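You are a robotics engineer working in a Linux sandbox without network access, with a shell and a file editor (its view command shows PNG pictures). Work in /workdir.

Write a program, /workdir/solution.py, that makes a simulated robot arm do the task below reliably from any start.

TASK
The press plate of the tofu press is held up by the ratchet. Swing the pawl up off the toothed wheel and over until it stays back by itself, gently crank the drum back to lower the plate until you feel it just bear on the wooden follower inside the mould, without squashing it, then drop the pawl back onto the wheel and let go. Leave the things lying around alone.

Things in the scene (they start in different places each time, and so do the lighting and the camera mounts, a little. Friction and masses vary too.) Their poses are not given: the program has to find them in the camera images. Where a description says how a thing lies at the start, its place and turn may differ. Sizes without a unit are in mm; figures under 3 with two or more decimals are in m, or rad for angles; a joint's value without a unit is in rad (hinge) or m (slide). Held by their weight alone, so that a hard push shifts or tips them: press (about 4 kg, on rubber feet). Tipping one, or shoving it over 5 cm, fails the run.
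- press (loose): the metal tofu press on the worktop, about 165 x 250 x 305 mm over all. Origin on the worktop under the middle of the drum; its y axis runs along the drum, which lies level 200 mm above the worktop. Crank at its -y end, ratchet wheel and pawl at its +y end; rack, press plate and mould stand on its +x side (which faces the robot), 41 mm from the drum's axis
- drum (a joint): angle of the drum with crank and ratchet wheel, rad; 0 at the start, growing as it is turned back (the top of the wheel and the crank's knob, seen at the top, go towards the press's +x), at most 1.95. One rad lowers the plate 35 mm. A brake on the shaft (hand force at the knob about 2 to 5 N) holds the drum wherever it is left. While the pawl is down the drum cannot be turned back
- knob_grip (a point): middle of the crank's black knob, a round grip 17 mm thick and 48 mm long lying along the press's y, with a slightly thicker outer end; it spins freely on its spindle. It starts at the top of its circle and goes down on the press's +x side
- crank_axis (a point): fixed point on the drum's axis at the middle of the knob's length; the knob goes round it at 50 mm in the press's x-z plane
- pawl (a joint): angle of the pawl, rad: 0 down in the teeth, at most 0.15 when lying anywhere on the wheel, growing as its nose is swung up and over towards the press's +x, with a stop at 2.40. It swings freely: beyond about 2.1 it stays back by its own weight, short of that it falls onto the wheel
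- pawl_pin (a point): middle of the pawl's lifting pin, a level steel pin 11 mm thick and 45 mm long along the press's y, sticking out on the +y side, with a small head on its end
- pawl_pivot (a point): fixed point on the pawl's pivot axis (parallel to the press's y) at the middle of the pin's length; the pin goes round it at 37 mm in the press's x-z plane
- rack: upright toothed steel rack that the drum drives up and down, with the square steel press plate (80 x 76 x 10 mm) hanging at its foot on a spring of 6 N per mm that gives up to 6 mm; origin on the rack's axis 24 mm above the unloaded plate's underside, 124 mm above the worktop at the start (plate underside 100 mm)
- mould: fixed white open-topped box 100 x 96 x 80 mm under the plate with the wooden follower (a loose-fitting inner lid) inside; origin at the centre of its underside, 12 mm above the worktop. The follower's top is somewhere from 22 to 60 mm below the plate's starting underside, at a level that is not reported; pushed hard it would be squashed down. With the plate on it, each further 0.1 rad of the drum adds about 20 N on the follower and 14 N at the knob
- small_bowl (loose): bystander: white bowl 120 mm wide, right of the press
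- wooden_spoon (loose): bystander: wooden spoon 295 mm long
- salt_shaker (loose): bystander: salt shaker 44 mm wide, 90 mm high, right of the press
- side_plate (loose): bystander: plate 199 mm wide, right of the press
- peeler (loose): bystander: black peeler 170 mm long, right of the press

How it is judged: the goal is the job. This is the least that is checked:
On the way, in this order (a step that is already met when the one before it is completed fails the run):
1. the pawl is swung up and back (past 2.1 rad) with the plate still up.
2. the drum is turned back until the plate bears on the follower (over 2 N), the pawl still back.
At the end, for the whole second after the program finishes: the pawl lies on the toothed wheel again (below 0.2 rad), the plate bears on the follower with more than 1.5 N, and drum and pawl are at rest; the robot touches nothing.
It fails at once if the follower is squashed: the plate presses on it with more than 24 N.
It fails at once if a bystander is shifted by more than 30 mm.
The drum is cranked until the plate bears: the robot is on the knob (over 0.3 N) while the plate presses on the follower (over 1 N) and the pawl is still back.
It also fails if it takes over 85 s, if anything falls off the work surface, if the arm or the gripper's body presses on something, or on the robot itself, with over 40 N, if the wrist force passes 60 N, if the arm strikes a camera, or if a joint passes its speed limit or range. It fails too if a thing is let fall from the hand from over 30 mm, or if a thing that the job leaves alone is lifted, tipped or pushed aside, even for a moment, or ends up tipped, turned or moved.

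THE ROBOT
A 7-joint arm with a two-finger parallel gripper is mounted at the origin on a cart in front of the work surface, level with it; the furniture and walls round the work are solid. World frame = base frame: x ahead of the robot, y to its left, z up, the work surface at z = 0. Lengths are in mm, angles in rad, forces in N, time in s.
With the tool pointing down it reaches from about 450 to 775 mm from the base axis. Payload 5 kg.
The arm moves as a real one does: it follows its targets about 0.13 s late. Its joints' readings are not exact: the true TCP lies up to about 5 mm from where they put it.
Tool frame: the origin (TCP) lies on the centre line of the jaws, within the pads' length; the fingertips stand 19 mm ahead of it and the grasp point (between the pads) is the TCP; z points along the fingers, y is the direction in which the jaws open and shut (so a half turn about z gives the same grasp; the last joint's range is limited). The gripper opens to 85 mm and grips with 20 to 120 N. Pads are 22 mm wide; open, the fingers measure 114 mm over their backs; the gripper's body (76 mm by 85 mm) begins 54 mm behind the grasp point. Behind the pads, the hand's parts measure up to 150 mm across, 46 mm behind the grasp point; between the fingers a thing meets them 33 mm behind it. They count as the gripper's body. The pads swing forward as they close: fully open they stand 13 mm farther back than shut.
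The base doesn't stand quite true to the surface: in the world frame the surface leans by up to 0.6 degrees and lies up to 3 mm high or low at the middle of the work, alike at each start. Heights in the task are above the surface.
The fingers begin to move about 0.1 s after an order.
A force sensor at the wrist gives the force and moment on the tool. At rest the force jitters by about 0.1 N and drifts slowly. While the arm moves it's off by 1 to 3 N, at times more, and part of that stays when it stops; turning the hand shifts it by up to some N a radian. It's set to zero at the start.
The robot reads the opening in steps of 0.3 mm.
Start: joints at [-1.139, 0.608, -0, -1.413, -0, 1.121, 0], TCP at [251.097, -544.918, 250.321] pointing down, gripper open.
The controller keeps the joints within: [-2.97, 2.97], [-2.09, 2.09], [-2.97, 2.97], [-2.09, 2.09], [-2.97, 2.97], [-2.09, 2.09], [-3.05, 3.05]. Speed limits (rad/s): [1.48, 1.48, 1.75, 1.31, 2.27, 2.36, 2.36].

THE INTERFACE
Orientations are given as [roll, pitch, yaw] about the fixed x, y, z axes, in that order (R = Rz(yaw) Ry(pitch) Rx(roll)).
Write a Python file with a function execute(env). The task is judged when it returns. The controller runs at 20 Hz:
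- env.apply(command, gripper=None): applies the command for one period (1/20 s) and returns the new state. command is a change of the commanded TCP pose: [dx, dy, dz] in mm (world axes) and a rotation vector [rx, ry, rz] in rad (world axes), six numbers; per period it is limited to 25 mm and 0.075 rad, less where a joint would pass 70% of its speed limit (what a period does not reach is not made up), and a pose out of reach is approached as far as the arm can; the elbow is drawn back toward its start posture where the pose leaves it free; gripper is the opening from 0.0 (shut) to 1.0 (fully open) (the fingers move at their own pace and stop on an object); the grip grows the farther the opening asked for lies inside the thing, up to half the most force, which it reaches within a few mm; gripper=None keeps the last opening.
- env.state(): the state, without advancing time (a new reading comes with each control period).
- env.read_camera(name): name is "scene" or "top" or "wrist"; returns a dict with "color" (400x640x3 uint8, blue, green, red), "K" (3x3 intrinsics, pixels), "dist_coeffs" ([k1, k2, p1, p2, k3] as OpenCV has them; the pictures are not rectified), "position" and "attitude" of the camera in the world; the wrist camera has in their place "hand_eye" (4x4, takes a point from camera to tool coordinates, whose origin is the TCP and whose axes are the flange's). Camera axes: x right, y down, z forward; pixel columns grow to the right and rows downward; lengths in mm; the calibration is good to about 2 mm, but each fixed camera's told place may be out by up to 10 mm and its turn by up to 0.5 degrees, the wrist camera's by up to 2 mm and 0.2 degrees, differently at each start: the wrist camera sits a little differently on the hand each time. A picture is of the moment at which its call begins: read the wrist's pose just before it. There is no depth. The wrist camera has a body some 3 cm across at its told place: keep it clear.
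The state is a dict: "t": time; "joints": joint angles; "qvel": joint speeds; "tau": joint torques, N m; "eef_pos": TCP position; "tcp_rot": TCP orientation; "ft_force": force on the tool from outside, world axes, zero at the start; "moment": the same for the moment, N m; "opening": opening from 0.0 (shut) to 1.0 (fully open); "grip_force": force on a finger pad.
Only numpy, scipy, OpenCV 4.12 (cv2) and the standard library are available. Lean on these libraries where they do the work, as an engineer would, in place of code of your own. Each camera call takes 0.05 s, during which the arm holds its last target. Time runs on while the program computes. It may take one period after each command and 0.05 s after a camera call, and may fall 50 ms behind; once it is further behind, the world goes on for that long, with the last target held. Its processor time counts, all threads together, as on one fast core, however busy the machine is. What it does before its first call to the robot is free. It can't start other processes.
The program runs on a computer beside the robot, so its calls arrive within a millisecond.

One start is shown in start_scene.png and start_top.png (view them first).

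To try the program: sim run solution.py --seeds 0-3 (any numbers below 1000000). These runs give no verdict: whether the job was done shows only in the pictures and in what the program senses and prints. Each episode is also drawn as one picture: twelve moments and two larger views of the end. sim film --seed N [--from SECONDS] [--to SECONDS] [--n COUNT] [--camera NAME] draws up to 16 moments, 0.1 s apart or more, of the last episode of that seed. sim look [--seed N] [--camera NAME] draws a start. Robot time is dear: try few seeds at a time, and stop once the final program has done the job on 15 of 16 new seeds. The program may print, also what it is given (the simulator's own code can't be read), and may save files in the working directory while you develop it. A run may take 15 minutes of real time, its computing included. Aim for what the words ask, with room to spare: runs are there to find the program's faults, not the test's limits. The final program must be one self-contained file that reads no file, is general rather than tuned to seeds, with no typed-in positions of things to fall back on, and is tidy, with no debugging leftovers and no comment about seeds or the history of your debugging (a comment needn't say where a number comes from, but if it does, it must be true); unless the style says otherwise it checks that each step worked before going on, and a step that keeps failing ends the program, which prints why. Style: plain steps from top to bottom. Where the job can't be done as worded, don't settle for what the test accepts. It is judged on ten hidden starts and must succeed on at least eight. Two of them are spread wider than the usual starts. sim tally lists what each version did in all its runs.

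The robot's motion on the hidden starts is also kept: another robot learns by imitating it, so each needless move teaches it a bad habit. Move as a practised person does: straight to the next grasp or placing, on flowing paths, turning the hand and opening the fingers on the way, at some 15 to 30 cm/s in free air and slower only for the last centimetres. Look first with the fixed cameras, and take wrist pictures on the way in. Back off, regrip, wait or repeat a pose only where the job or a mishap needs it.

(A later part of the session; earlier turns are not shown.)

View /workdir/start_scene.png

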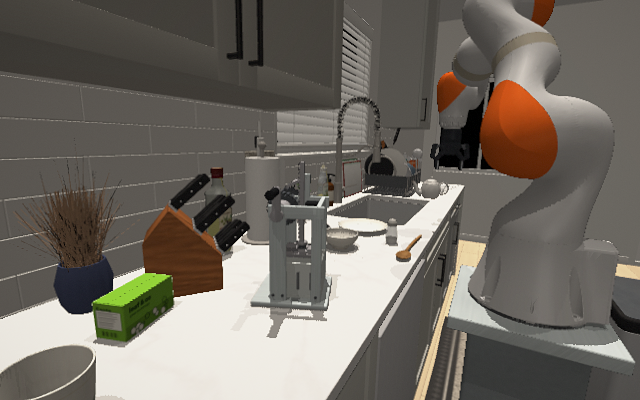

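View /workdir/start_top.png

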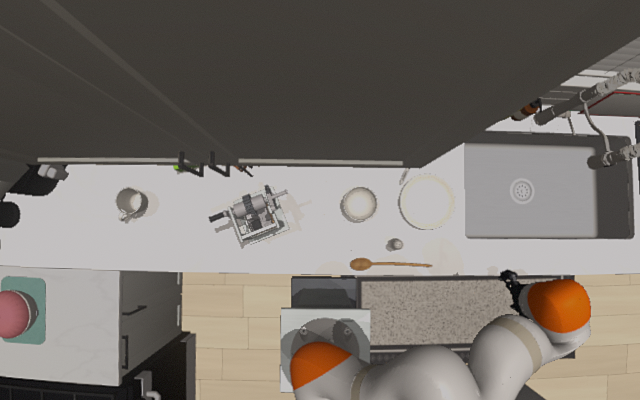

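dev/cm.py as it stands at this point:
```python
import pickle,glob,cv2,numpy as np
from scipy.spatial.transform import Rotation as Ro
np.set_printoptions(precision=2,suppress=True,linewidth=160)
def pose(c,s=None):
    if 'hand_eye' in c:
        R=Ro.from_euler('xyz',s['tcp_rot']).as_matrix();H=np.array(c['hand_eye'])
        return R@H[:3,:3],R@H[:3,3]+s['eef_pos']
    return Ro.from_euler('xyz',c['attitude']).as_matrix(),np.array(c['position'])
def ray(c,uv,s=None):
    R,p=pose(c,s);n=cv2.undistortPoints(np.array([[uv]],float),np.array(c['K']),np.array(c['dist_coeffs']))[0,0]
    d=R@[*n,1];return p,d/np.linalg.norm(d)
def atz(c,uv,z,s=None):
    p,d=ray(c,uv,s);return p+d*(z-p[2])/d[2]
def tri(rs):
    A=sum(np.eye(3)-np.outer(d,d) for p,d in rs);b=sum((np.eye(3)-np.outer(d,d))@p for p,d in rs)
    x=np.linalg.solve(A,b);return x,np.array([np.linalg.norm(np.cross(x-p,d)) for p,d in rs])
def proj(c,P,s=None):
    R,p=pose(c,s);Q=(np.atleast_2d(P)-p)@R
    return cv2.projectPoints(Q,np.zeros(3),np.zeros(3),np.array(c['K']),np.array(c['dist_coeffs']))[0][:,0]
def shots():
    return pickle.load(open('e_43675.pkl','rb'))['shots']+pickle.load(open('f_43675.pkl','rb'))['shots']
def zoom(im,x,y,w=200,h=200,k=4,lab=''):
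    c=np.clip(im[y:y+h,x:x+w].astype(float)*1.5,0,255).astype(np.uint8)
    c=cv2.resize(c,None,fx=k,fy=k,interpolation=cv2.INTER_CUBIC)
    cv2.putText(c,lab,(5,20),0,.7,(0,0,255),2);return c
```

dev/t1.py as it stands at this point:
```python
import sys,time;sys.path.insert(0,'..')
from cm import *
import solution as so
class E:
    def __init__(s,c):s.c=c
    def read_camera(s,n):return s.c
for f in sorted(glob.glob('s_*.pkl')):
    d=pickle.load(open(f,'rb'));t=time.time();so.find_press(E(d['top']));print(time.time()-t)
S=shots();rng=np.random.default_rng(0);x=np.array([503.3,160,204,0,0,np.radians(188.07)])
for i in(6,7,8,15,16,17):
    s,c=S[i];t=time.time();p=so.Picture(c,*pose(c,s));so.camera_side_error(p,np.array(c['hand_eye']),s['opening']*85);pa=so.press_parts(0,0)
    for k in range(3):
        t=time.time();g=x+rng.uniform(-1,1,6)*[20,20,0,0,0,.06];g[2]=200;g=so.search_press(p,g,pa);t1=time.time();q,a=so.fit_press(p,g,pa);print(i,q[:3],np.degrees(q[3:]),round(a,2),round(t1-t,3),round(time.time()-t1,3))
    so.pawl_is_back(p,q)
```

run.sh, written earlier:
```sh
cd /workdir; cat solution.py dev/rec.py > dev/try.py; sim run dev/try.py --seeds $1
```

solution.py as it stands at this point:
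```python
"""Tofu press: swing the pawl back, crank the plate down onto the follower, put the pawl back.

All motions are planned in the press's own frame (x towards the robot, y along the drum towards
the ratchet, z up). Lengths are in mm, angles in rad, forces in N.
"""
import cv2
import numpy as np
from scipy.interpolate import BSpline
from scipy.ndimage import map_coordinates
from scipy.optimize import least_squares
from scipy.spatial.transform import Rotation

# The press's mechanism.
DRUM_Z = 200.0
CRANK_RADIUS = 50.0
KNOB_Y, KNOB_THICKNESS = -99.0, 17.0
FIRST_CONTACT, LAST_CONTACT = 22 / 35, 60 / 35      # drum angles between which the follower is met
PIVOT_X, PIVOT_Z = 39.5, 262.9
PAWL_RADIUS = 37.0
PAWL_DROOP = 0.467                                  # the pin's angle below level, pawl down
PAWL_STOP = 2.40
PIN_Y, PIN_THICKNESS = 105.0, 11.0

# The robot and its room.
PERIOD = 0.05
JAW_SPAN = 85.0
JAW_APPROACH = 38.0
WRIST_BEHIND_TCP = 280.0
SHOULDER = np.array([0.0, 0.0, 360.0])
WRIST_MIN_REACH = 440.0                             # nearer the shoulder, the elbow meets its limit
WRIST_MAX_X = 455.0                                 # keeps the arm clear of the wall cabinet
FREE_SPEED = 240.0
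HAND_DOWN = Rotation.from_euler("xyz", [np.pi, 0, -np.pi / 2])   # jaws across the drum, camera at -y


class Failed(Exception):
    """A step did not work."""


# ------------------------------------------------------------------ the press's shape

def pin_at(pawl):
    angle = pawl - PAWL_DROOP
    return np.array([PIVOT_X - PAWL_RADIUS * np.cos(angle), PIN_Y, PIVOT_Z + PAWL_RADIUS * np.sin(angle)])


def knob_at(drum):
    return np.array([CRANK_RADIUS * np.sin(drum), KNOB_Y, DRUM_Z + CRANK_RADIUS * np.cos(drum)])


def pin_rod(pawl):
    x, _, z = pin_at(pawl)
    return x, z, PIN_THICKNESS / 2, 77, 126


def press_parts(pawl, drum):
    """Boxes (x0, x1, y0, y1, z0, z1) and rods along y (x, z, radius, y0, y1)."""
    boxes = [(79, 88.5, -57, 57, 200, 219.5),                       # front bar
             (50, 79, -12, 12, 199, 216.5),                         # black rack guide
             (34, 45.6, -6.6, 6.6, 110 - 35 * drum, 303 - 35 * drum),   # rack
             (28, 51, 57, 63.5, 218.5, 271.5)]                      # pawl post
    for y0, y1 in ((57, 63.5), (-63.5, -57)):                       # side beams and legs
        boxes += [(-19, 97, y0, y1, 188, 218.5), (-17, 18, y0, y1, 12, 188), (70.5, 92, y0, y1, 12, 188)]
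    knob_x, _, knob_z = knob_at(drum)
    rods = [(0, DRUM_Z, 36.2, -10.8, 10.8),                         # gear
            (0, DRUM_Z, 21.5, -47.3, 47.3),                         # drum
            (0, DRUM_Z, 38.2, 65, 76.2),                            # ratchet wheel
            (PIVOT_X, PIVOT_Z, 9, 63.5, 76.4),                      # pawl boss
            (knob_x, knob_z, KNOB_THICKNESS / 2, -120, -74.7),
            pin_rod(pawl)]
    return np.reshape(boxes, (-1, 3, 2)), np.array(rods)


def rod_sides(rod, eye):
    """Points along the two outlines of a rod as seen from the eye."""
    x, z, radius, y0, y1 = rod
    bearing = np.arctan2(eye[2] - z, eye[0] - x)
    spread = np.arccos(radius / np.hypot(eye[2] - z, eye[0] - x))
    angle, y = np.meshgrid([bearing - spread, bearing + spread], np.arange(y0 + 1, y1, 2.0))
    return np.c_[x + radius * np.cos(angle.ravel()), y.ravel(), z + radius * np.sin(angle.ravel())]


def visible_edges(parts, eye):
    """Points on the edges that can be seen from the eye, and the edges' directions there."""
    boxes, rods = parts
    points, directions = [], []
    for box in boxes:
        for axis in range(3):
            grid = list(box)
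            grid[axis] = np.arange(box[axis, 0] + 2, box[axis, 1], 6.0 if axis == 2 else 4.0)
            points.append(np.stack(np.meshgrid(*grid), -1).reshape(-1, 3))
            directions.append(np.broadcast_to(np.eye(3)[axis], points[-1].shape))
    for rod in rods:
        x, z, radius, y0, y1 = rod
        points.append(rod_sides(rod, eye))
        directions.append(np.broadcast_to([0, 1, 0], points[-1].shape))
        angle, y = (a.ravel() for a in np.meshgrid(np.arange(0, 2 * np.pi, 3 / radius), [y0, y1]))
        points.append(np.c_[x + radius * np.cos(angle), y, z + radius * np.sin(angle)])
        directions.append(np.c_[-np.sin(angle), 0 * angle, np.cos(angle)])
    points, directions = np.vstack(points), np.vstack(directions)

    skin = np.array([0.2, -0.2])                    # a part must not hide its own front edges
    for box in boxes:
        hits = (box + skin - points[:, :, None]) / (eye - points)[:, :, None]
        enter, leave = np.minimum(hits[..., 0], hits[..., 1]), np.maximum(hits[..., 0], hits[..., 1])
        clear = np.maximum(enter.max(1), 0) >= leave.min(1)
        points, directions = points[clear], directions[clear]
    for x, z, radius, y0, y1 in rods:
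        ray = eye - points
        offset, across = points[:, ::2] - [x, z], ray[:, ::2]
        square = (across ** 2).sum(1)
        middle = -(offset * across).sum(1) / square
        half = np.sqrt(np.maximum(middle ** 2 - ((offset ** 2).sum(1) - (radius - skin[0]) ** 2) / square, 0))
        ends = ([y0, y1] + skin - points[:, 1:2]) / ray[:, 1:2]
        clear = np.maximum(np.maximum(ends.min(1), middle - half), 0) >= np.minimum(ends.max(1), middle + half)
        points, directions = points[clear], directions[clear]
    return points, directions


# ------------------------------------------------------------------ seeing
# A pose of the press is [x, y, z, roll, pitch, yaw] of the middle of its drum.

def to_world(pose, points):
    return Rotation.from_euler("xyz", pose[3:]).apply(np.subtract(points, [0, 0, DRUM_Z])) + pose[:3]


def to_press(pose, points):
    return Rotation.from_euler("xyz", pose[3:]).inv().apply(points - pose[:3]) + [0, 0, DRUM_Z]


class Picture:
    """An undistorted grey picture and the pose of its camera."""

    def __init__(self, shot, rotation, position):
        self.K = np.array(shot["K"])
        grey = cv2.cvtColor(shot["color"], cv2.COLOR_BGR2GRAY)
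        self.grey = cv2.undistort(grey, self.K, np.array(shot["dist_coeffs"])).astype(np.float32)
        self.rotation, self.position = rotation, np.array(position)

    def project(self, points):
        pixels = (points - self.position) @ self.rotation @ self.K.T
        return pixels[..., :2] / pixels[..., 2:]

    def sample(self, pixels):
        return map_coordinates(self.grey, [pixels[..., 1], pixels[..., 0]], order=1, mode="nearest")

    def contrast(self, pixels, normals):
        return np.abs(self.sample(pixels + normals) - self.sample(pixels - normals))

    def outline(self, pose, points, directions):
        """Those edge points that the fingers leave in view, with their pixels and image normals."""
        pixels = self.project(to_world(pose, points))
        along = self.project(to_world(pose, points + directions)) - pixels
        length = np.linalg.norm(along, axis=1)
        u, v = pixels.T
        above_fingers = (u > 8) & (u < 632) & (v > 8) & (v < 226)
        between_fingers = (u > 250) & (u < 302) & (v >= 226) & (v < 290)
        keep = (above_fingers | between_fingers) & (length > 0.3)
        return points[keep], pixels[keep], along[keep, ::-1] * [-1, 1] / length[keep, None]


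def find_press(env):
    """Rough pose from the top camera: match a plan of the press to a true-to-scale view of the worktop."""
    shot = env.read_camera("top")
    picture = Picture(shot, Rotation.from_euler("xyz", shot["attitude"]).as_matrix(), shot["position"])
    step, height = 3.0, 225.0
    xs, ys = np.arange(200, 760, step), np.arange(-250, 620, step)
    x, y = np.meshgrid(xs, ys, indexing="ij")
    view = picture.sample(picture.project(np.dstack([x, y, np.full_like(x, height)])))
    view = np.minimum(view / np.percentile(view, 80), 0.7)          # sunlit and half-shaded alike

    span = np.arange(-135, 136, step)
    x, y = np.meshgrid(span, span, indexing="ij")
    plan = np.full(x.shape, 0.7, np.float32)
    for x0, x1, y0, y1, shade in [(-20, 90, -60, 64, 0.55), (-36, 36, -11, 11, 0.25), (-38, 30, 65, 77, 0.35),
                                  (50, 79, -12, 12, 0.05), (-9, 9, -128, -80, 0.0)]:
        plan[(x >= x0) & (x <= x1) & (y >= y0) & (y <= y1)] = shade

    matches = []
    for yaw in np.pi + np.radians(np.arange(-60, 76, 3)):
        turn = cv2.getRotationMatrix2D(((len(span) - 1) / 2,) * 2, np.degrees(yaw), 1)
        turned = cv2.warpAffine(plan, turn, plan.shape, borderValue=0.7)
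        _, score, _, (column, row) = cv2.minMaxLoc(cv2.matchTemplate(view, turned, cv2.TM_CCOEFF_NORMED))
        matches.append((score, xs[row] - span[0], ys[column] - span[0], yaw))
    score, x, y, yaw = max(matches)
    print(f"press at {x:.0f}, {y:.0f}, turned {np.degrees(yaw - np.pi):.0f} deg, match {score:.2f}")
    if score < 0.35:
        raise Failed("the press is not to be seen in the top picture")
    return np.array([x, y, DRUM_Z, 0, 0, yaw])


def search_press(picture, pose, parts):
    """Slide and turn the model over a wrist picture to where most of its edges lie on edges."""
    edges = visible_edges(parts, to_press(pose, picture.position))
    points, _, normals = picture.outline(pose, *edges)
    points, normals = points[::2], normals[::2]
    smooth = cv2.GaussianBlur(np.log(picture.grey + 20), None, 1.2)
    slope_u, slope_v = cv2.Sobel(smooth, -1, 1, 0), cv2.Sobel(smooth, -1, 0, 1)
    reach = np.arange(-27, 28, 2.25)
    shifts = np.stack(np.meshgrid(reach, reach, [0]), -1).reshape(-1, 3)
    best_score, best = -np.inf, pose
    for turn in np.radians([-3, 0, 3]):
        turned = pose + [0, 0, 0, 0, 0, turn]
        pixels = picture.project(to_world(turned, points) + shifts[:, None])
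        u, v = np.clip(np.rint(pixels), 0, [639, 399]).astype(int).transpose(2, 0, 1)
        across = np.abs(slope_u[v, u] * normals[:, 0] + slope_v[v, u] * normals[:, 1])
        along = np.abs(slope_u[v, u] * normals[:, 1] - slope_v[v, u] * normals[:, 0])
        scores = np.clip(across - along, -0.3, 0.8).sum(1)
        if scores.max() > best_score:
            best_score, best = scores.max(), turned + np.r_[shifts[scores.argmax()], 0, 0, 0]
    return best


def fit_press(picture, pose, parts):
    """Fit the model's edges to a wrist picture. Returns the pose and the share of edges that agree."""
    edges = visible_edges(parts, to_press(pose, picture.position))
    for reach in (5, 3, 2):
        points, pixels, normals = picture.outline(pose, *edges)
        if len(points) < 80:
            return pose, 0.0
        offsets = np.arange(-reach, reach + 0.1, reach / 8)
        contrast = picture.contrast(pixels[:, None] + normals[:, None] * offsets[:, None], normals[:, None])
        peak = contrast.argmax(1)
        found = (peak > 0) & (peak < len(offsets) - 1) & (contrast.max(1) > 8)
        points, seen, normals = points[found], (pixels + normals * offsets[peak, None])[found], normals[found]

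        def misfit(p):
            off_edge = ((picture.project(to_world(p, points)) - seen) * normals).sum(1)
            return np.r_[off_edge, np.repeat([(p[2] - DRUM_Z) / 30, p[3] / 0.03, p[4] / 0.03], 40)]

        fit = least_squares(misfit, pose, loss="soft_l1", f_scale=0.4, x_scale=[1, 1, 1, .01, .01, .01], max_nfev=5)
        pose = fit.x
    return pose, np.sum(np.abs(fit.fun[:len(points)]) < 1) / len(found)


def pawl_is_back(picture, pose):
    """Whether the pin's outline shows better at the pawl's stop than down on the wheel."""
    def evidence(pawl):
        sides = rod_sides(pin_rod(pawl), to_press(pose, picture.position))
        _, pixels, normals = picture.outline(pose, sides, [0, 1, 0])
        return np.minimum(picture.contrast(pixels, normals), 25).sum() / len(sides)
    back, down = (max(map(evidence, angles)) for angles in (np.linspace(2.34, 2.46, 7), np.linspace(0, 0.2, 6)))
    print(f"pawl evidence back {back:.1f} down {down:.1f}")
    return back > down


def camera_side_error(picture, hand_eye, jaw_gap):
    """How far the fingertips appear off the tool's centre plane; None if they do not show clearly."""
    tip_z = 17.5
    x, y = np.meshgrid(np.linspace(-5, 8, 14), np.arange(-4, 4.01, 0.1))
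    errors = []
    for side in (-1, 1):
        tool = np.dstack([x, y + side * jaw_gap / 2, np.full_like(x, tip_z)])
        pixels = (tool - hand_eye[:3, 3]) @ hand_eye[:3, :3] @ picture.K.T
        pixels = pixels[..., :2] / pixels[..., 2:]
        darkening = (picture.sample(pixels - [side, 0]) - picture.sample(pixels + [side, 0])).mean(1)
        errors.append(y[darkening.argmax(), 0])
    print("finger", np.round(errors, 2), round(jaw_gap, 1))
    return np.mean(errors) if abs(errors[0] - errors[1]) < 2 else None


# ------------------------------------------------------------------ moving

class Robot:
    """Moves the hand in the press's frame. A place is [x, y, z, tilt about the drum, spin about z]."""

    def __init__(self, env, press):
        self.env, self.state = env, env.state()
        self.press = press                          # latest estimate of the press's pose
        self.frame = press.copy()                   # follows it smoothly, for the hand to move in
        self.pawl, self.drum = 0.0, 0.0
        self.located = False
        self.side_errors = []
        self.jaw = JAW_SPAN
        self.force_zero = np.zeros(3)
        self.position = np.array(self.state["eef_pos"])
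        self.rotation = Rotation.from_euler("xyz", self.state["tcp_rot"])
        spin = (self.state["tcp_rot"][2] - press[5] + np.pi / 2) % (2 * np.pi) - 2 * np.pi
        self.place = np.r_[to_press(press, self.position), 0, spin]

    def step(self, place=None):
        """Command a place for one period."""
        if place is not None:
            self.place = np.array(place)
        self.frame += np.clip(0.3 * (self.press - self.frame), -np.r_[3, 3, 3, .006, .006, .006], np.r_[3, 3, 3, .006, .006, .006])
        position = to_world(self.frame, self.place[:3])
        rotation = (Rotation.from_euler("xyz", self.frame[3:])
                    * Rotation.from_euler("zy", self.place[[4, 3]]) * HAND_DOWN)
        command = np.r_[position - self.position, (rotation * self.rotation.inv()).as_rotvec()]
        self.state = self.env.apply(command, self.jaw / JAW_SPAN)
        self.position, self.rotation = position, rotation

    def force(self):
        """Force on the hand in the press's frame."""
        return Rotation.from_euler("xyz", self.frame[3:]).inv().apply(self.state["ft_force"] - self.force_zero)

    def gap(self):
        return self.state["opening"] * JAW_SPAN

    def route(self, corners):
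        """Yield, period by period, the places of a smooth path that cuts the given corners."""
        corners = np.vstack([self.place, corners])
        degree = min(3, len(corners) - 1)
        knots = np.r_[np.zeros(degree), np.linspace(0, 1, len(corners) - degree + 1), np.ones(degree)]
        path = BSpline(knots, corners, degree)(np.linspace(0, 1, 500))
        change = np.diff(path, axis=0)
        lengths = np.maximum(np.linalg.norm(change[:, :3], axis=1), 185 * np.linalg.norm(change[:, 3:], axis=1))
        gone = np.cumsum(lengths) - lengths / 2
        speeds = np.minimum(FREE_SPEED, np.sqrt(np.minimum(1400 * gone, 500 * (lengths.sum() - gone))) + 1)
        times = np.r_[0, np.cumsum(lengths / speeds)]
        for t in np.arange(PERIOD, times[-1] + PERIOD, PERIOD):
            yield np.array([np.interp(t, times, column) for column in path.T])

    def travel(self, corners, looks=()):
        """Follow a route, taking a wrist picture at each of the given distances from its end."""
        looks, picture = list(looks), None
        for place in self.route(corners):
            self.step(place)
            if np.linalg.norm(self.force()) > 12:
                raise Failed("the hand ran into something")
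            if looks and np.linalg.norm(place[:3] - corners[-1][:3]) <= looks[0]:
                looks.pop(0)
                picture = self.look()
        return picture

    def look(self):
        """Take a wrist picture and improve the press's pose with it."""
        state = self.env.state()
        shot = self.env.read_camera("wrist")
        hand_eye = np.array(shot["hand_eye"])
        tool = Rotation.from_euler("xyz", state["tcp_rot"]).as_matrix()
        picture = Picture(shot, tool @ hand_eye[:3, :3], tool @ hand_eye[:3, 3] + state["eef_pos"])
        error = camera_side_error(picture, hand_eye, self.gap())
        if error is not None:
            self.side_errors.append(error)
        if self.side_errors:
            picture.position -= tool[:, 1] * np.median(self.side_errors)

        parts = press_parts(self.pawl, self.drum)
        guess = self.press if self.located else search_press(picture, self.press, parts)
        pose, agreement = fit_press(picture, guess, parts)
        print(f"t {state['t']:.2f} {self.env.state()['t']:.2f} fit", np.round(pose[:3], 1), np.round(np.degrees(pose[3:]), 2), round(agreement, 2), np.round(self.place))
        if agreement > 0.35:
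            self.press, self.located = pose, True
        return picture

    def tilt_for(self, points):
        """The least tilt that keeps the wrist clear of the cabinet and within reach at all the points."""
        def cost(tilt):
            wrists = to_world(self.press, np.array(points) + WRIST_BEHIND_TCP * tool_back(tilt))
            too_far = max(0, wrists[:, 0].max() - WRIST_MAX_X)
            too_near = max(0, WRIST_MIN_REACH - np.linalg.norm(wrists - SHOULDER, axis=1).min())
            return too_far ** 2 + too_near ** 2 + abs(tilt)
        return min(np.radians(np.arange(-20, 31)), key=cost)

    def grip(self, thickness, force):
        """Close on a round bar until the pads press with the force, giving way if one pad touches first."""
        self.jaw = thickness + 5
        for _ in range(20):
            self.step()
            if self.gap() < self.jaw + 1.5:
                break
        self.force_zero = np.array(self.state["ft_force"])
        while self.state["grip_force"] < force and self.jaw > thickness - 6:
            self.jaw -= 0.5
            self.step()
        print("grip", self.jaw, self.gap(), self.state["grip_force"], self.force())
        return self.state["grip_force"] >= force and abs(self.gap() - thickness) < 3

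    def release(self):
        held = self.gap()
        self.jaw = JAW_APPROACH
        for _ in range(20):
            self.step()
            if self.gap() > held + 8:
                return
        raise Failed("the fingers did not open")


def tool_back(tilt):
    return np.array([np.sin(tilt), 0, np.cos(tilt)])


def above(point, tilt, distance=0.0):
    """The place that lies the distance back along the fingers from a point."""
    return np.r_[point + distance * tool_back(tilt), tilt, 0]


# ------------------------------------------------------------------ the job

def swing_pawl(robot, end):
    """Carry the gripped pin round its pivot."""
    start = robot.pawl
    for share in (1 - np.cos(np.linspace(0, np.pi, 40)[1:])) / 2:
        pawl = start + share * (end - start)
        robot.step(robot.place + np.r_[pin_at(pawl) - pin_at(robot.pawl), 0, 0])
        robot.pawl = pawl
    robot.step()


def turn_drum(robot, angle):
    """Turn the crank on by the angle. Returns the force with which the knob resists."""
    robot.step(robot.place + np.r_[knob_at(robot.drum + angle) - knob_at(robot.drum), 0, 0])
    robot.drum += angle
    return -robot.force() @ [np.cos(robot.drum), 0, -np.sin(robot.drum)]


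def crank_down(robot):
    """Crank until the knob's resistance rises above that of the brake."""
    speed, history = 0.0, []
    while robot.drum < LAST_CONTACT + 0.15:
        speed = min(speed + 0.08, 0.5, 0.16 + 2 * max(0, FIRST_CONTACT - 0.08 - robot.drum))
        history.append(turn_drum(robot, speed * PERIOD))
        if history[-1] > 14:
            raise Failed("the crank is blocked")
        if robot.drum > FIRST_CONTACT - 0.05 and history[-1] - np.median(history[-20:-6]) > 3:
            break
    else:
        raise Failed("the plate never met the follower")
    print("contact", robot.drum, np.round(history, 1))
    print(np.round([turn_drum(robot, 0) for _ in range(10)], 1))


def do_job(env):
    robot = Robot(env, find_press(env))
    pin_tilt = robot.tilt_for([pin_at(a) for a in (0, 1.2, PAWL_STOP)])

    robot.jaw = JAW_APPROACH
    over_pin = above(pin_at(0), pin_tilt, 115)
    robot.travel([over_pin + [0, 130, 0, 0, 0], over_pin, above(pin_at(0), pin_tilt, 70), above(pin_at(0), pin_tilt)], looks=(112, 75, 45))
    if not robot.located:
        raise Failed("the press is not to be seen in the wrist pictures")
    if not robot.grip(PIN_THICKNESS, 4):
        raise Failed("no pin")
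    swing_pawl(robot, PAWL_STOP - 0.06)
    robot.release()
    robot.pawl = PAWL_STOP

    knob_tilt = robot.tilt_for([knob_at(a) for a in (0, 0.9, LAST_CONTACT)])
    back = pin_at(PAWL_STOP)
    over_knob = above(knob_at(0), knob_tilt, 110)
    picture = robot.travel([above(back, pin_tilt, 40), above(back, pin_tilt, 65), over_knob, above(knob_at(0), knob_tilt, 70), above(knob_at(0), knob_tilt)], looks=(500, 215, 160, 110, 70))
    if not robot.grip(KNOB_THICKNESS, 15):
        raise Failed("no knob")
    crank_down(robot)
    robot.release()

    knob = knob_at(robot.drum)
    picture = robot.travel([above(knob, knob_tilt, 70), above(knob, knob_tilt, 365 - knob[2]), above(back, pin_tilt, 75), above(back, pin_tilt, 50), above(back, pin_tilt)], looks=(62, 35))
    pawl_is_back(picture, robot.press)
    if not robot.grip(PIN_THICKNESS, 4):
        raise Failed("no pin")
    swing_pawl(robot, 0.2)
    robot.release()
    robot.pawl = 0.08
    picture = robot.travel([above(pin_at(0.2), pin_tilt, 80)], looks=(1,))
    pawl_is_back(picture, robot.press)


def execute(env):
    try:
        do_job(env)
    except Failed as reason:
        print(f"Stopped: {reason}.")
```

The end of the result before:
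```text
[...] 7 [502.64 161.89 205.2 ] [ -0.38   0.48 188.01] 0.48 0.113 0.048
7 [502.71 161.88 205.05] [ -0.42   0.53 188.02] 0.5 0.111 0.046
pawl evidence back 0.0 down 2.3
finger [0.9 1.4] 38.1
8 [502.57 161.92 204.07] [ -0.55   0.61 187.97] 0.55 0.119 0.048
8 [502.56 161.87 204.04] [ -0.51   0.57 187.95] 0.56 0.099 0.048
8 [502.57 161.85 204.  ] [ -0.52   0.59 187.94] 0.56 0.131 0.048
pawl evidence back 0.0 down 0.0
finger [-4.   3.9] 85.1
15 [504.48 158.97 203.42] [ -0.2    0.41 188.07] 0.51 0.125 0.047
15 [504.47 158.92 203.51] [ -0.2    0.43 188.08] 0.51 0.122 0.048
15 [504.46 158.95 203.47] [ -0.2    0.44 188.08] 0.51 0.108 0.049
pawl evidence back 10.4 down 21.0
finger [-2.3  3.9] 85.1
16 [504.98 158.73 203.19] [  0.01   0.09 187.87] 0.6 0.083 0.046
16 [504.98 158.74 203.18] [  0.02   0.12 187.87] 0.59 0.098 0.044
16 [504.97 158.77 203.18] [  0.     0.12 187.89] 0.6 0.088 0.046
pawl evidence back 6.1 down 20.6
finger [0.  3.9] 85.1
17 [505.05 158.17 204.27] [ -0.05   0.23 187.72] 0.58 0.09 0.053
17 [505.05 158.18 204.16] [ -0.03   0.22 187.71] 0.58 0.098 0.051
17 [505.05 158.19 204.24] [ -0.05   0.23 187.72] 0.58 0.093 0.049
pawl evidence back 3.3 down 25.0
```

```bash
cd /workdir/dev; cat > t2.py <<'E'
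import sys,time;sys.path.insert(0,'..')
from cm import *
import solution as so
T=[]
for f,(cx,cy,a) in zip(sorted(glob.glob('s_*.pkl')),[(512,158,8),(431,215,24),(467,197,0),(505,205,23)]):
    c=pickle.load(open(f,'rb'))['top'];p=so.Picture(c,*pose(c))
    x,y=np.meshgrid(np.arange(-150,150,.5),np.arange(-150,150,.5),indexing='ij')
    v=p.sample(p.project(so.to_world(np.array([cx,cy,200,0,0,np.radians(180+a)]),np.c_[x.ravel(),y.ravel(),x.ravel()*0+225]))).reshape(x.shape)
    w=np.percentile(v,80);print(w,[round(v[300+2*a-6:300+2*a+6,300+2*b-6:300+2*b+6].mean()/w,2) for a,b in[(0,-105),(0,0),(65,0),(-25,70),(0,30),(0,100)]])
    T.append(v/w*220)
cv2.imwrite('a.png',np.hstack(T))
E
python3 t2.py
```

View /workdir/dev/a.png

```text
178.41542 [np.float32(0.17), np.float32(0.41), np.float32(0.24), np.float32(0.25), np.float32(0.85), np.float32(0.72)]
182.10756 [np.float32(0.23), np.float32(0.42), np.float32(0.39), np.float32(0.22), np.float32(0.87), np.float32(0.62)]
180.9549 [np.float32(0.1), np.float32(0.41), np.float32(0.16), np.float32(0.26), np.float32(0.78), np.float32(0.89)]
192.45444 [np.float32(0.57), np.float32(0.36), np.float32(0.24), np.float32(0.36), np.float32(0.77), np.float32(0.71)]
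[ WARN:0@0.943] global loadsave.cpp:1063 imwrite_ Unsupported depth image for selected encoder is fallbacked to CV_8U.
```

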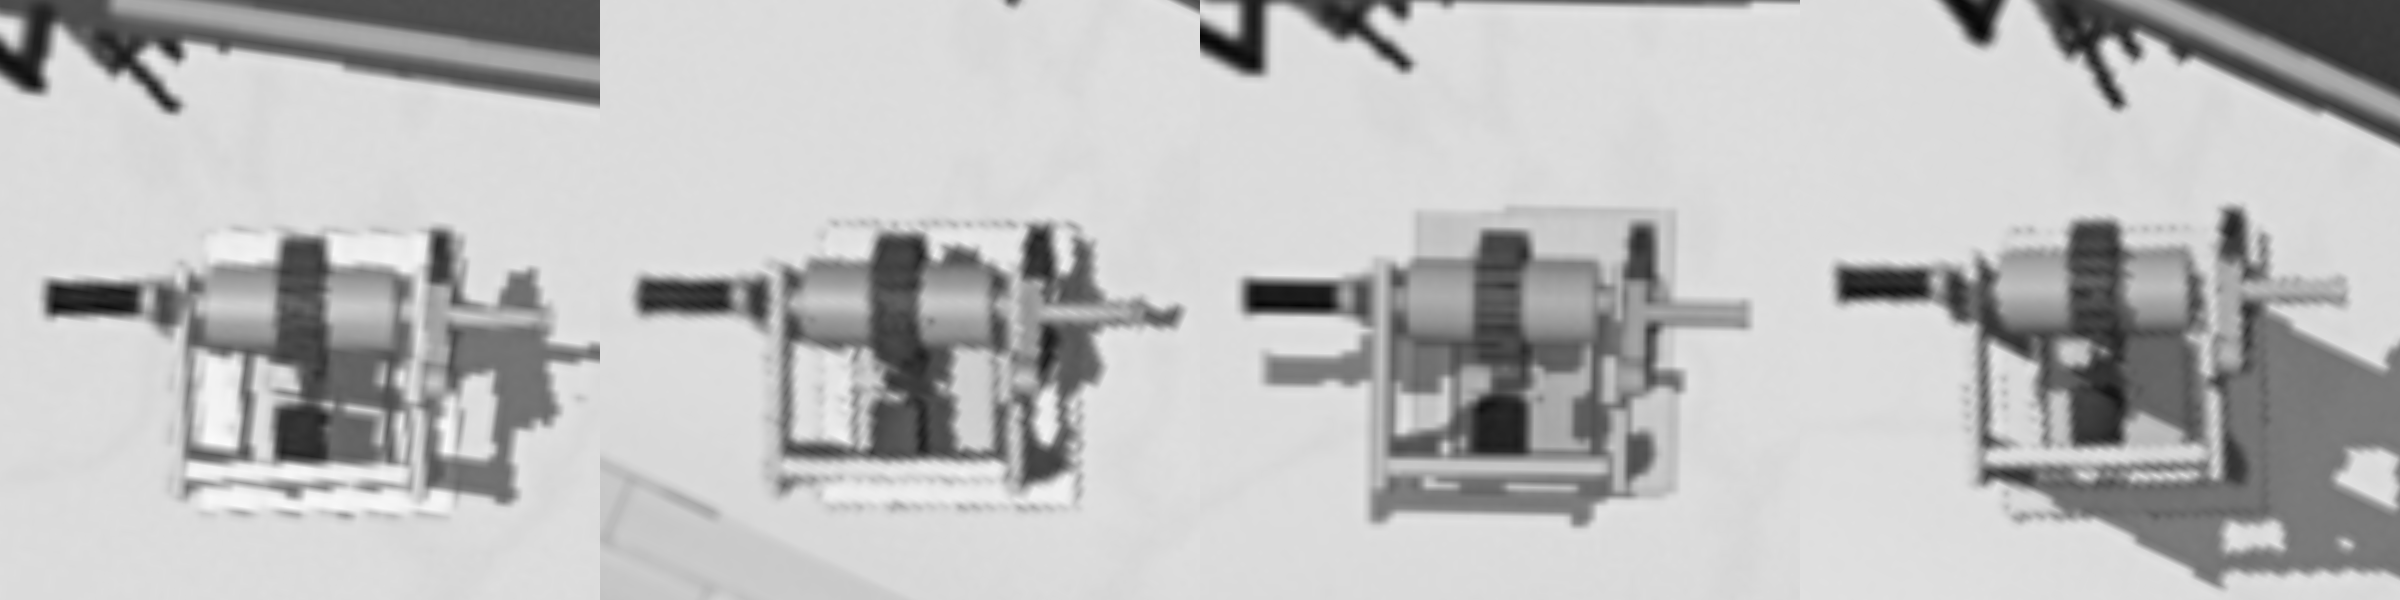

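```bash
cd /workdir; python3 - <<'E'
s=open('solution.py').read()
a=s.index("    view = np.minimum(view / np");b=s.index("    score, x, y, yaw = max(matches)")
s=s[:a]+'''    # Keep what is narrow and dark, so that broad shadows and the cabinet drop out.
    view = cv2.morphologyEx(np.log(view + 30), cv2.MORPH_BLACKHAT, cv2.getStructuringElement(cv2.MORPH_ELLIPSE, (13, 13)))

    span = np.arange(-138, 139, step)
    x, y = np.meshgrid(span, span, indexing="ij")
    plan = np.zeros(x.shape, np.float32)
    for x0, x1, y0, y1, darkness in [(-7, 7, -126, -81, 1.3),       # knob
                                     (-33, 50, -10, 10, 0.6),       # gear and rack
                                     (50, 78, -10, 10, 0.8),        # rack guide
                                     (-36, -9, 66, 75, 0.8)]:       # ratchet wheel
        plan[(x >= x0) & (x <= x1) & (y >= y0) & (y <= y1)] = darkness
    plan = cv2.GaussianBlur(plan, None, 0.8) - 0.7 * cv2.GaussianBlur(plan, None, 5)

    matches = []
    for yaw in np.pi + np.radians(np.arange(-50, 71, 2.5)):
        turn = cv2.getRotationMatrix2D(((len(span) - 1) / 2,) * 2, np.degrees(yaw), 1)
        scores = cv2.matchTemplate(view, cv2.warpAffine(plan, turn, plan.shape), cv2.TM_CCORR) / np.sum(plan ** 2)
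        _, score, _, (column, row) = cv2.minMaxLoc(scores)
        matches.append((score, xs[row] - span[0], ys[column] - span[0], yaw))
'''+s[b:]
s=s.replace('''    score, x, y, yaw = max(matches)
''','''    score, x, y, yaw = max(matches)
    print("second", max(m for m in matches if np.hypot(m[1]-x,m[2]-y)>30 or abs(m[3]-yaw)>.3))
''')
a=s.index("    points, _, normals = picture.outline(pose, *edges)\n    points, normals = points[::2]");b=s.index("def fit_press")
s=s[:a]+'''    points, _, normals = (a[::2] for a in picture.outline(pose, *edges))
    normal_u, normal_v = normals.T.astype(np.float32)
    smooth = cv2.GaussianBlur(np.log(picture.grey + 20), None, 1.4)
    slopes = np.dstack([cv2.Sobel(smooth, -1, 1, 0), cv2.Sobel(smooth, -1, 0, 1)])
    reach = np.arange(-27.5, 28, 2.5)
    shifts = np.stack(np.meshgrid(reach, reach), -1).reshape(-1, 2)
    best_score, best = -np.inf, pose
    for turn in np.radians([-3, 0, 3]):
        turned = pose + [0, 0, 0, 0, 0, turn]
        world = to_world(turned, points)
        pixels = picture.project(world)
        per_mm = np.array([(picture.project(world + axis) - pixels).ravel() for axis in np.eye(3)[:2]])
        moved = (shifts @ per_mm + pixels.ravel()).astype(np.float32).reshape(len(shifts), -1, 2)
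        slope_u, slope_v = cv2.split(cv2.remap(slopes, moved, None, cv2.INTER_NEAREST))
        across, along = slope_u * normal_u + slope_v * normal_v, slope_u * normal_v - slope_v * normal_u
        scores = np.clip(np.abs(across) - np.abs(along), -0.3, 0.7).sum(1)
        if scores.max() > best_score:
            best_score, best = scores.max(), turned + np.r_[shifts[scores.argmax()], 0, 0, 0, 0]
    return best


'''+s[b:]
open('solution.py','w').write(s)
E
cd dev; OMP_NUM_THREADS=1 python3 t1.py
```

```text
second (0.8065505027770996, np.float64(554.0), np.float64(233.0), np.float64(2.574360646691636))
press at 512, 158, turned 7 deg, match 1.15
0.15164804458618164
second (0.746619701385498, np.float64(584.0), np.float64(305.0), np.float64(2.9670597283903604))
press at 434, 218, turned 25 deg, match 1.06
0.14407825469970703
second (0.8463356494903564, np.float64(437.0), np.float64(197.0), np.float64(2.8361600344907854))
press at 467, 197, turned 0 deg, match 1.31
0.13558053970336914
second (0.7329420447349548, np.float64(536.0), np.float64(230.0), np.float64(3.839724354387525))
press at 512, 209, turned 22 deg, match 1.14
0.14705348014831543
finger [0.5 1.4] 38.1
6 [503.13 162.08 203.85] [ -0.65   0.53 187.81] 0.58 0.107 0.077
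6 [503.13 162.07 203.86] [ -0.63   0.57 187.83] 0.58 0.067 0.082
6 [503.12 162.07 203.87] [ -0.63   0.55 187.83] 0.59 0.129 0.077
pawl evidence back 5.3 down 23.0
finger [ 0.8 -2. ] 38.1
7 [502.66 161.89 205.15] [ -0.39   0.53 187.99] 0.48 0.146 0.091
7 [502.69 161.81 205.08] [ -0.34   0.53 188.  ] 0.5 0.109 0.088
7 [502.65 161.86 205.2 ] [ -0.4    0.51 188.  ] 0.49 0.116 0.1
pawl evidence back 0.0 down 2.3
finger [0.9 1.4] 38.1
8 [502.57 161.91 204.08] [ -0.55   0.6  187.97] 0.56 0.111 0.089
8 [502.56 161.88 204.04] [ -0.5    0.59 187.95] 0.55 0.072 0.092
8 [502.58 161.87 204.02] [ -0.5    0.6  187.96] 0.55 0.117 0.093
pawl evidence back 0.0 down 0.0
finger [-4.   3.9] 85.1
15 [504.47 158.97 203.47] [ -0.19   0.43 188.1 ] 0.51 0.165 0.097
15 [504.46 158.96 203.48] [ -0.2    0.43 188.08] 0.51 0.167 0.086
15 [504.48 158.94 203.45] [ -0.19   0.42 188.07] 0.51 0.086 0.088
pawl evidence back 10.2 down 21.0
finger [-2.3  3.9] 85.1
16 [504.97 158.76 203.14] [  0.02   0.11 187.89] 0.6 0.063 0.074
16 [504.96 158.75 203.2 ] [  0.01   0.11 187.88] 0.6 0.069 0.081
16 [504.98 158.72 203.23] [  0.03   0.12 187.87] 0.6 0.07 0.085
pawl evidence back 6.1 down 20.6
finger [0.  3.9] 85.1
17 [505.06 158.18 204.18] [ -0.03   0.22 187.72] 0.58 0.069 0.089
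17 [505.07 158.18 204.25] [ -0.05   0.24 187.71] 0.57 0.074 0.1
17 [505.07 158.2  204.25] [ -0.04   0.25 187.72] 0.58 0.07 0.069
pawl evidence back 3.2 down 25.0
```

```bash
cd /workdir; time bash dev/run.sh 0
```

```text
seed 0: ran (8.45 s)
  peaks (forces smoothed over 0.04 s; joint_speed as a share of its limit): {'wrist_N': 29.72, 'joint_speed': 0.36}
  printed:
    second (0.8111163377761841, np.float64(554.0), np.float64(233.0), np.float64(2.574360646691636))
    press at 512, 158, turned 7 deg, match 1.15
    finger [1.1 1.4] 38.1
    t 2.80 2.85 fit [503.9 158.7 203.1] [-2.0000e-02  1.9000e-01  1.8793e+02] 0.6 [ 31. 136. 347.   0.   0.]
    finger [1.1 1.4] 38.1
    t 3.05 3.10 fit [504.  158.2 203.1] [1.0000e-02 2.0000e-01 1.8782e+02] 0.6 [ 24. 109. 317.   0.   0.]
    finger [1.  1.4] 38.1
    t 3.30 3.35 fit [504.  158.4 204.4] [-1.4000e-01  3.1000e-01  1.8779e+02] 0.61 [ 16. 105. 285.   0.   0.]
    grip 9.5 10.64192037470726 5.769604593515396 [-0.92628056  0.27070135 -0.1020601 ]
    Stopped: the hand ran into something.
    key 43675
seed 0 drawn, picture: /workdir/pics/film_7_0.png
1 run

real	1m6.768s
user	0m0.078s
sys	0m0.051s
```

```bash
cd /workdir/dev; cat > lg.py <<'E'
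from cm import *
import sys
D=pickle.load(open('r_%s.pkl'%sys.argv[1],'rb'))
for s in D['log']:
    if float(sys.argv[2])<=s['t']<=float(sys.argv[3]):print('%.2f'%s['t'],s['eef_pos'],s['c'][:3],'F',s['ft_force'],'g %.1f %.1f %.1f'%(s['g']*85,s['opening']*85,s['grip_force']))
E
python3 lg.py 43675 3.3 9; cd ..; sim film --seed 0 --from 4 --to 8.4 --n 12 --camera wrist
```

```text
3.30 [499.35  49.48 305.05] [ 1.56  0.5  -7.09] F [-1.06 -2.11 -0.78] g 38.0 38.1 0.0
3.40 [501.59  51.06 292.48] [ 1.42  0.36 -6.22] F [-1.59 -2.19 -0.42] g 38.0 38.1 0.0
3.45 [502.66  51.52 287.99] [ 1.35  0.28 -5.71] F [-1.41 -1.95  0.97] g 38.0 38.1 0.0
3.50 [503.84  51.87 282.99] [ 1.24  0.23 -5.17] F [-0.64 -1.62 -0.52] g 38.0 38.1 0.0
3.55 [505.05  52.14 277.77] [ 1.12  0.19 -4.61] F [-0.84 -2.51 -1.04] g 38.0 38.1 0.0
3.60 [506.2   52.38 272.7 ] [ 0.99  0.16 -4.04] F [-1.37 -2.31 -1.53] g 38.0 38.1 0.0
3.65 [507.29  52.59 268.02] [ 0.85  0.13 -3.44] F [-1.23 -2.   -1.11] g 38.0 38.1 0.0
3.70 [508.28  52.78 263.83] [ 0.71  0.11 -2.85] F [-0.85 -2.28 -0.68] g 38.0 38.1 0.0
3.75 [509.16  52.93 260.19] [ 0.56  0.08 -2.24] F [-0.92 -1.96 -1.34] g 38.0 38.1 0.0
3.80 [509.9   53.05 257.19] [ 0.4   0.06 -1.62] F [-0.65 -2.48 -0.39] g 38.0 38.1 0.0
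3.85 [510.48  53.14 254.69] [ 0.24  0.04 -0.97] F [-0.77 -2.41 -0.56] g 38.0 38.1 0.0
3.90 [510.92  53.23 252.83] [ 0.1   0.01 -0.39] F [-0.7  -2.44 -1.2 ] g 38.0 38.1 0.0
3.95 [511.23  53.28 251.59] [-0.   -0.    0.01] F [-1.07 -1.9  -0.88] g 16.0 38.1 0.0
4.00 [511.4   53.31 250.89] [-0. -0.  0.] F [-1.43 -1.71 -0.55] g 16.0 38.1 0.0
4.05 [511.5   53.32 250.56] [-0. -0.  0.] F [-1.04 -1.82 -0.58] g 16.0 32.2 0.0
4.10 [511.55  53.32 250.41] [-0. -0.  0.] F [-1.09 -1.9  -0.41] g 16.0 24.8 0.0
4.15 [511.57  53.33 250.35] [-0. -0.  0.] F [-1.2  -1.63 -0.23] g 16.0 17.4 0.0
4.20 [511.58  53.33 250.32] [-0. -0.  0.] F [-1.05 -1.74 -0.16] g 15.5 16.0 0.0
4.25 [511.6   53.33 250.32] [-0. -0.  0.] F [-0.96 -1.71 -0.18] g 15.0 16.0 0.0
4.30 [511.59  53.33 250.31] [-0. -0.  0.] F [-0.98 -1.75 -0.18] g 14.5 15.4 0.0
4.35 [511.6   53.32 250.31] [-0. -0.  0.] F [-1.01 -1.91 -0.17] g 14.0 15.1 0.0
4.40 [511.6   53.32 250.3 ] [-0. -0.  0.] F [-1.17 -1.76 -0.16] g 13.5 14.5 0.0
4.45 [511.6   53.32 250.31] [-0. -0.  0.] F [-1.01 -1.72 -0.32] g 13.0 13.9 0.0
4.50 [511.6   53.32 250.3 ] [-0. -0.  0.] F [-0.91 -1.81 -0.19] g 12.5 13.6 0.0
4.55 [511.59  53.31 250.3 ] [-0. -0.  0.] F [-0.97 -1.72 -0.17] g 12.0 13.0 0.0
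4.60 [511.6   53.32 250.3 ] [-0. -0.  0.] F [-0.92 -1.74 -0.36] g 11.5 12.4 0.0
4.65 [511.6   53.32 250.3 ] [-0. -0.  0.] F [-0.94 -1.69 -0.26] g 11.0 12.1 0.0
4.70 [511.59  53.33 250.3 ] [-0. -0.  0.] F [-1.09 -1.68 -0.25] g 10.5 11.5 0.0
4.75 [511.62  53.33 250.32] [-0. -0.  0.] F [-0.45 -2.03 -0.08] g 10.0 10.9 0.3
4.80 [511.66  53.34 250.34] [-0. -0.  0.] F [-0.24 -1.77 -0.32] g 9.5 10.6 5.8
4.85 [511.66  53.34 250.35] [0.06 0.01 0.13] F [-0.41 -2.05 -0.12] g 9.5 10.3 14.0
4.90 [511.67  53.34 250.39] [0.18 0.02 0.38] F [-0.59 -1.74 -0.5 ] g 9.5 10.1 22.9
4.95 [511.67  53.34 250.5 ] [0.29 0.04 0.63] F [-0.67 -1.55 -1.82] g 9.5 10.1 22.9
5.00 [511.82  53.36 250.82] [0.39 0.05 0.89] F [-0.84 -1.79 -2.65] g 9.5 10.1 22.9
5.05 [512.04  53.4  251.34] [0.46 0.06 1.15] F [-0.59 -1.78 -4.18] g 9.5 10.1 22.8
5.10 [512.34  53.44 252.08] [0.5  0.07 1.4 ] F [-0.84 -1.31 -8.01] g 9.5 10.1 22.6
5.15 [512.58  53.5  252.97] [0.52 0.07 1.66] F [ -2.46  -0.99 -12.3 ] g 9.5 10.1 22.4
5.20 [512.91  53.55 254.14] [0.49 0.06 1.92] F [ -0.41  -1.66 -13.59] g 9.5 10.1 22.2
5.25 [513.42  53.61 255.71] [0.43 0.05 2.16] F [ 0.06 -3.11 -6.43] g 9.5 10.1 22.7
5.30 [514.04  53.65 257.67] [0.32 0.04 2.39] F [-1.86 -1.27 -7.16] g 9.5 10.1 22.6
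5.35 [514.45  53.72 259.74] [0.17 0.02 2.6 ] F [-1.12 -1.43 -6.88] g 9.5 10.1 22.4
5.40 [514.77  53.75 262.04] [-0.02 -0.01  2.79] F [-0.92 -1.19 -7.67] g 9.5 10.1 22.3
5.45 [514.98  53.77 264.54] [-0.24 -0.04  2.94] F [-0.88 -1.93 -7.23] g 9.5 10.1 22.1
5.50 [515.03  53.77 267.25] [-0.5  -0.08  3.04] F [-0.41 -2.02 -7.67] g 9.5 10.1 22.0
5.55 [514.9   53.73 270.13] [-0.79 -0.12  3.11] F [ 0.18 -1.   -5.22] g 9.5 10.1 22.1
5.60 [514.56  53.67 273.15] [-1.09 -0.16  3.12] F [ 1.81 -1.48 -6.53] g 9.5 10.1 21.8
5.65 [513.97  53.57 276.25] [-1.39 -0.2   3.08] F [ 3.34 -1.73 -5.44] g 9.5 10.1 21.7
5.70 [513.13  53.44 279.41] [-1.7  -0.24  2.98] F [ 4.46 -2.07 -4.42] g 9.5 10.1 21.7
5.75 [512.03  53.25 282.58] [-1.98 -0.28  2.84] F [ 6.55 -2.07 -2.86] g 9.5 10.1 21.6
5.80 [510.63  53.05 285.68] [-2.25 -0.31  2.65] F [ 8.54 -2.14 -2.17] g 9.5 10.1 21.5
5.85 [508.9   52.76 288.63] [-2.47 -0.34  2.41] F [ 9.48 -2.29 -1.6 ] g 9.5 10.1 21.5
5.90 [506.81  52.47 291.34] [-2.66 -0.37  2.15] F [ 8.99 -3.2  -0.17] g 9.5 10.1 21.4
5.95 [504.47  52.14 293.83] [-2.8  -0.39  1.86] F [ 9.6  -2.45  0.15] g 9.5 10.1 21.3
6.00 [501.94  51.8  296.07] [-2.89 -0.4   1.56] F [ 9.46 -1.57  1.32] g 9.5 10.1 21.3
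6.05 [499.3   51.42 298.08] [-2.92 -0.4   1.26] F [ 8.44 -2.16  1.94] g 9.5 10.1 21.3
6.10 [496.53  51.05 299.79] [-2.9  -0.4   0.97] F [ 9.3  -1.48  2.07] g 9.5 10.1 21.2
6.15 [493.7   50.67 301.19] [-2.84 -0.39  0.69] F [ 9.1  -1.99  3.09] g 9.5 10.1 21.2
6.20 [490.86  50.27 302.3 ] [-2.73 -0.37  0.44] F [ 9.31 -2.3   3.54] g 9.5 10.1 21.2
6.25 [488.06  49.89 303.13] [-2.57 -0.35  0.23] F [ 8.58 -2.09  3.39] g 9.5 10.1 21.2
6.30 [485.34  49.53 303.68] [-2.39 -0.33  0.05] F [ 8.18 -1.96  2.73] g 9.5 10.1 21.1
6.35 [482.72  49.18 304.01] [-2.18 -0.3  -0.1 ] F [ 8.42 -1.82  3.52] g 9.5 10.1 21.2
6.40 [480.29  48.79 304.16] [-1.95 -0.27 -0.2 ] F [ 8.38 -2.42  3.9 ] g 9.5 10.1 21.3
6.45 [478.08  48.51 304.19] [-1.71 -0.23 -0.26] F [ 8.39 -2.36  5.32] g 9.5 10.1 21.4
6.50 [476.1   48.27 304.12] [-1.45 -0.2  -0.29] F [ 7.97 -2.85  6.78] g 9.5 10.1 21.5
6.55 [474.36  47.99 303.97] [-1.19 -0.16 -0.28] F [ 8.05 -3.27  8.12] g 9.5 10.1 21.7
6.60 [472.88  47.77 303.78] [-0.93 -0.13 -0.25] F [ 8.44 -3.49  9.81] g 9.5 10.1 21.8
6.65 [471.64  47.57 303.57] [-0.66 -0.09 -0.19] F [ 8.77 -3.47 10.93] g 9.5 10.1 21.9
6.70 [470.69  47.43 303.41] [-0.4  -0.05 -0.12] F [ 9.09 -3.42 12.28] g 9.5 10.1 22.0
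6.75 [469.92  47.31 303.23] [-0.13 -0.02 -0.04] F [ 8.6  -3.67 13.17] g 9.5 10.1 22.1
6.80 [469.42  47.23 303.09] [-0. -0.  0.] F [ 7.93 -3.44 11.88] g 9.5 10.1 22.0
6.85 [469.12  47.21 303.  ] [-0. -0.  0.] F [ 8.49 -3.61 12.3 ] g 38.0 10.1 22.1
6.90 [469.    47.19 302.97] [-0. -0.  0.] F [ 8.27 -3.68 12.86] g 38.0 10.1 22.1
6.95 [468.47  47.21 302.61] [-0. -0.  0.] F [ 4.82 -2.26  4.75] g 38.0 16.0 4.5
7.00 [468.6   47.22 302.66] [-0. -0.  0.] F [ 7.6  -2.59  7.54] g 38.0 23.4 5.5
7.05 [468.72  47.2  302.79] [-0.45 -0.06  1.43] F [ 8.36 -3.61  9.03] g 38.0 30.7 5.9
picture: /workdir/pics/part_0_0.png
```

View /workdir/pics/part_0_0.png

```bash
cd /workdir; sim film --seed 0 --from 4.8 --to 7.4 --n 12 --camera scene; cd dev; python3 lg.py 43675 7 9
```

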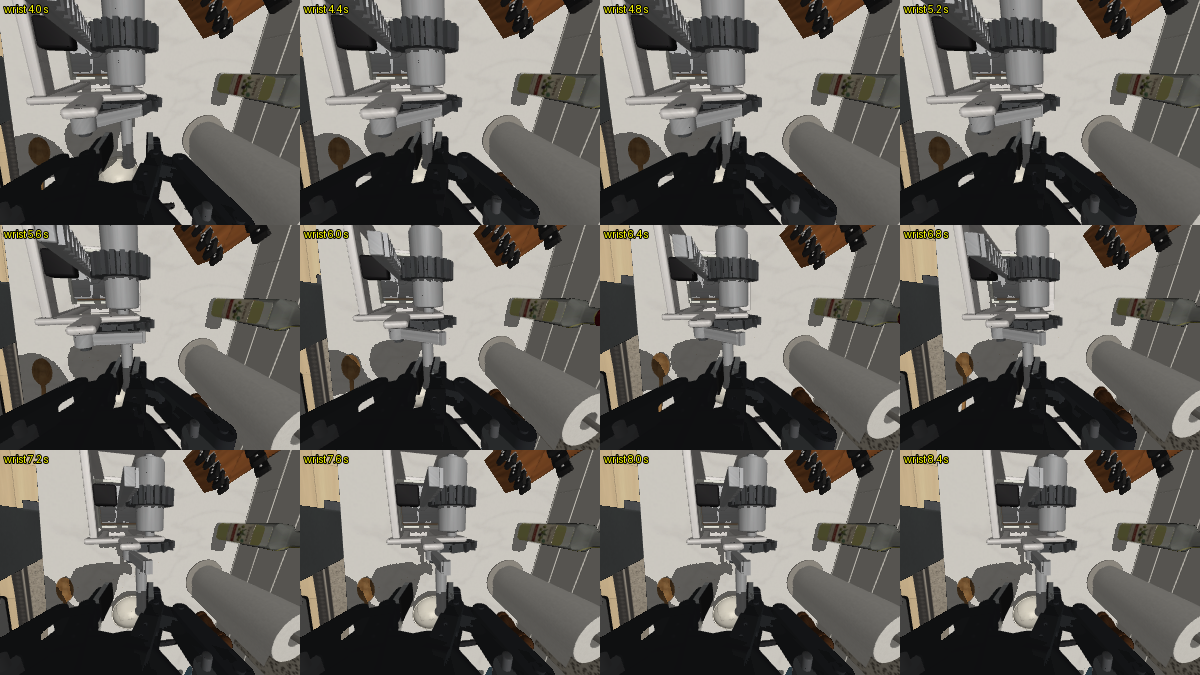

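```text
picture: /workdir/pics/part_1_0.png
7.00 [468.6   47.22 302.66] [-0. -0.  0.] F [ 7.6  -2.59  7.54] g 38.0 23.4 5.5
7.05 [468.72  47.2  302.79] [-0.45 -0.06  1.43] F [ 8.36 -3.61  9.03] g 38.0 30.7 5.9
```

View /workdir/pics/part_1_0.png

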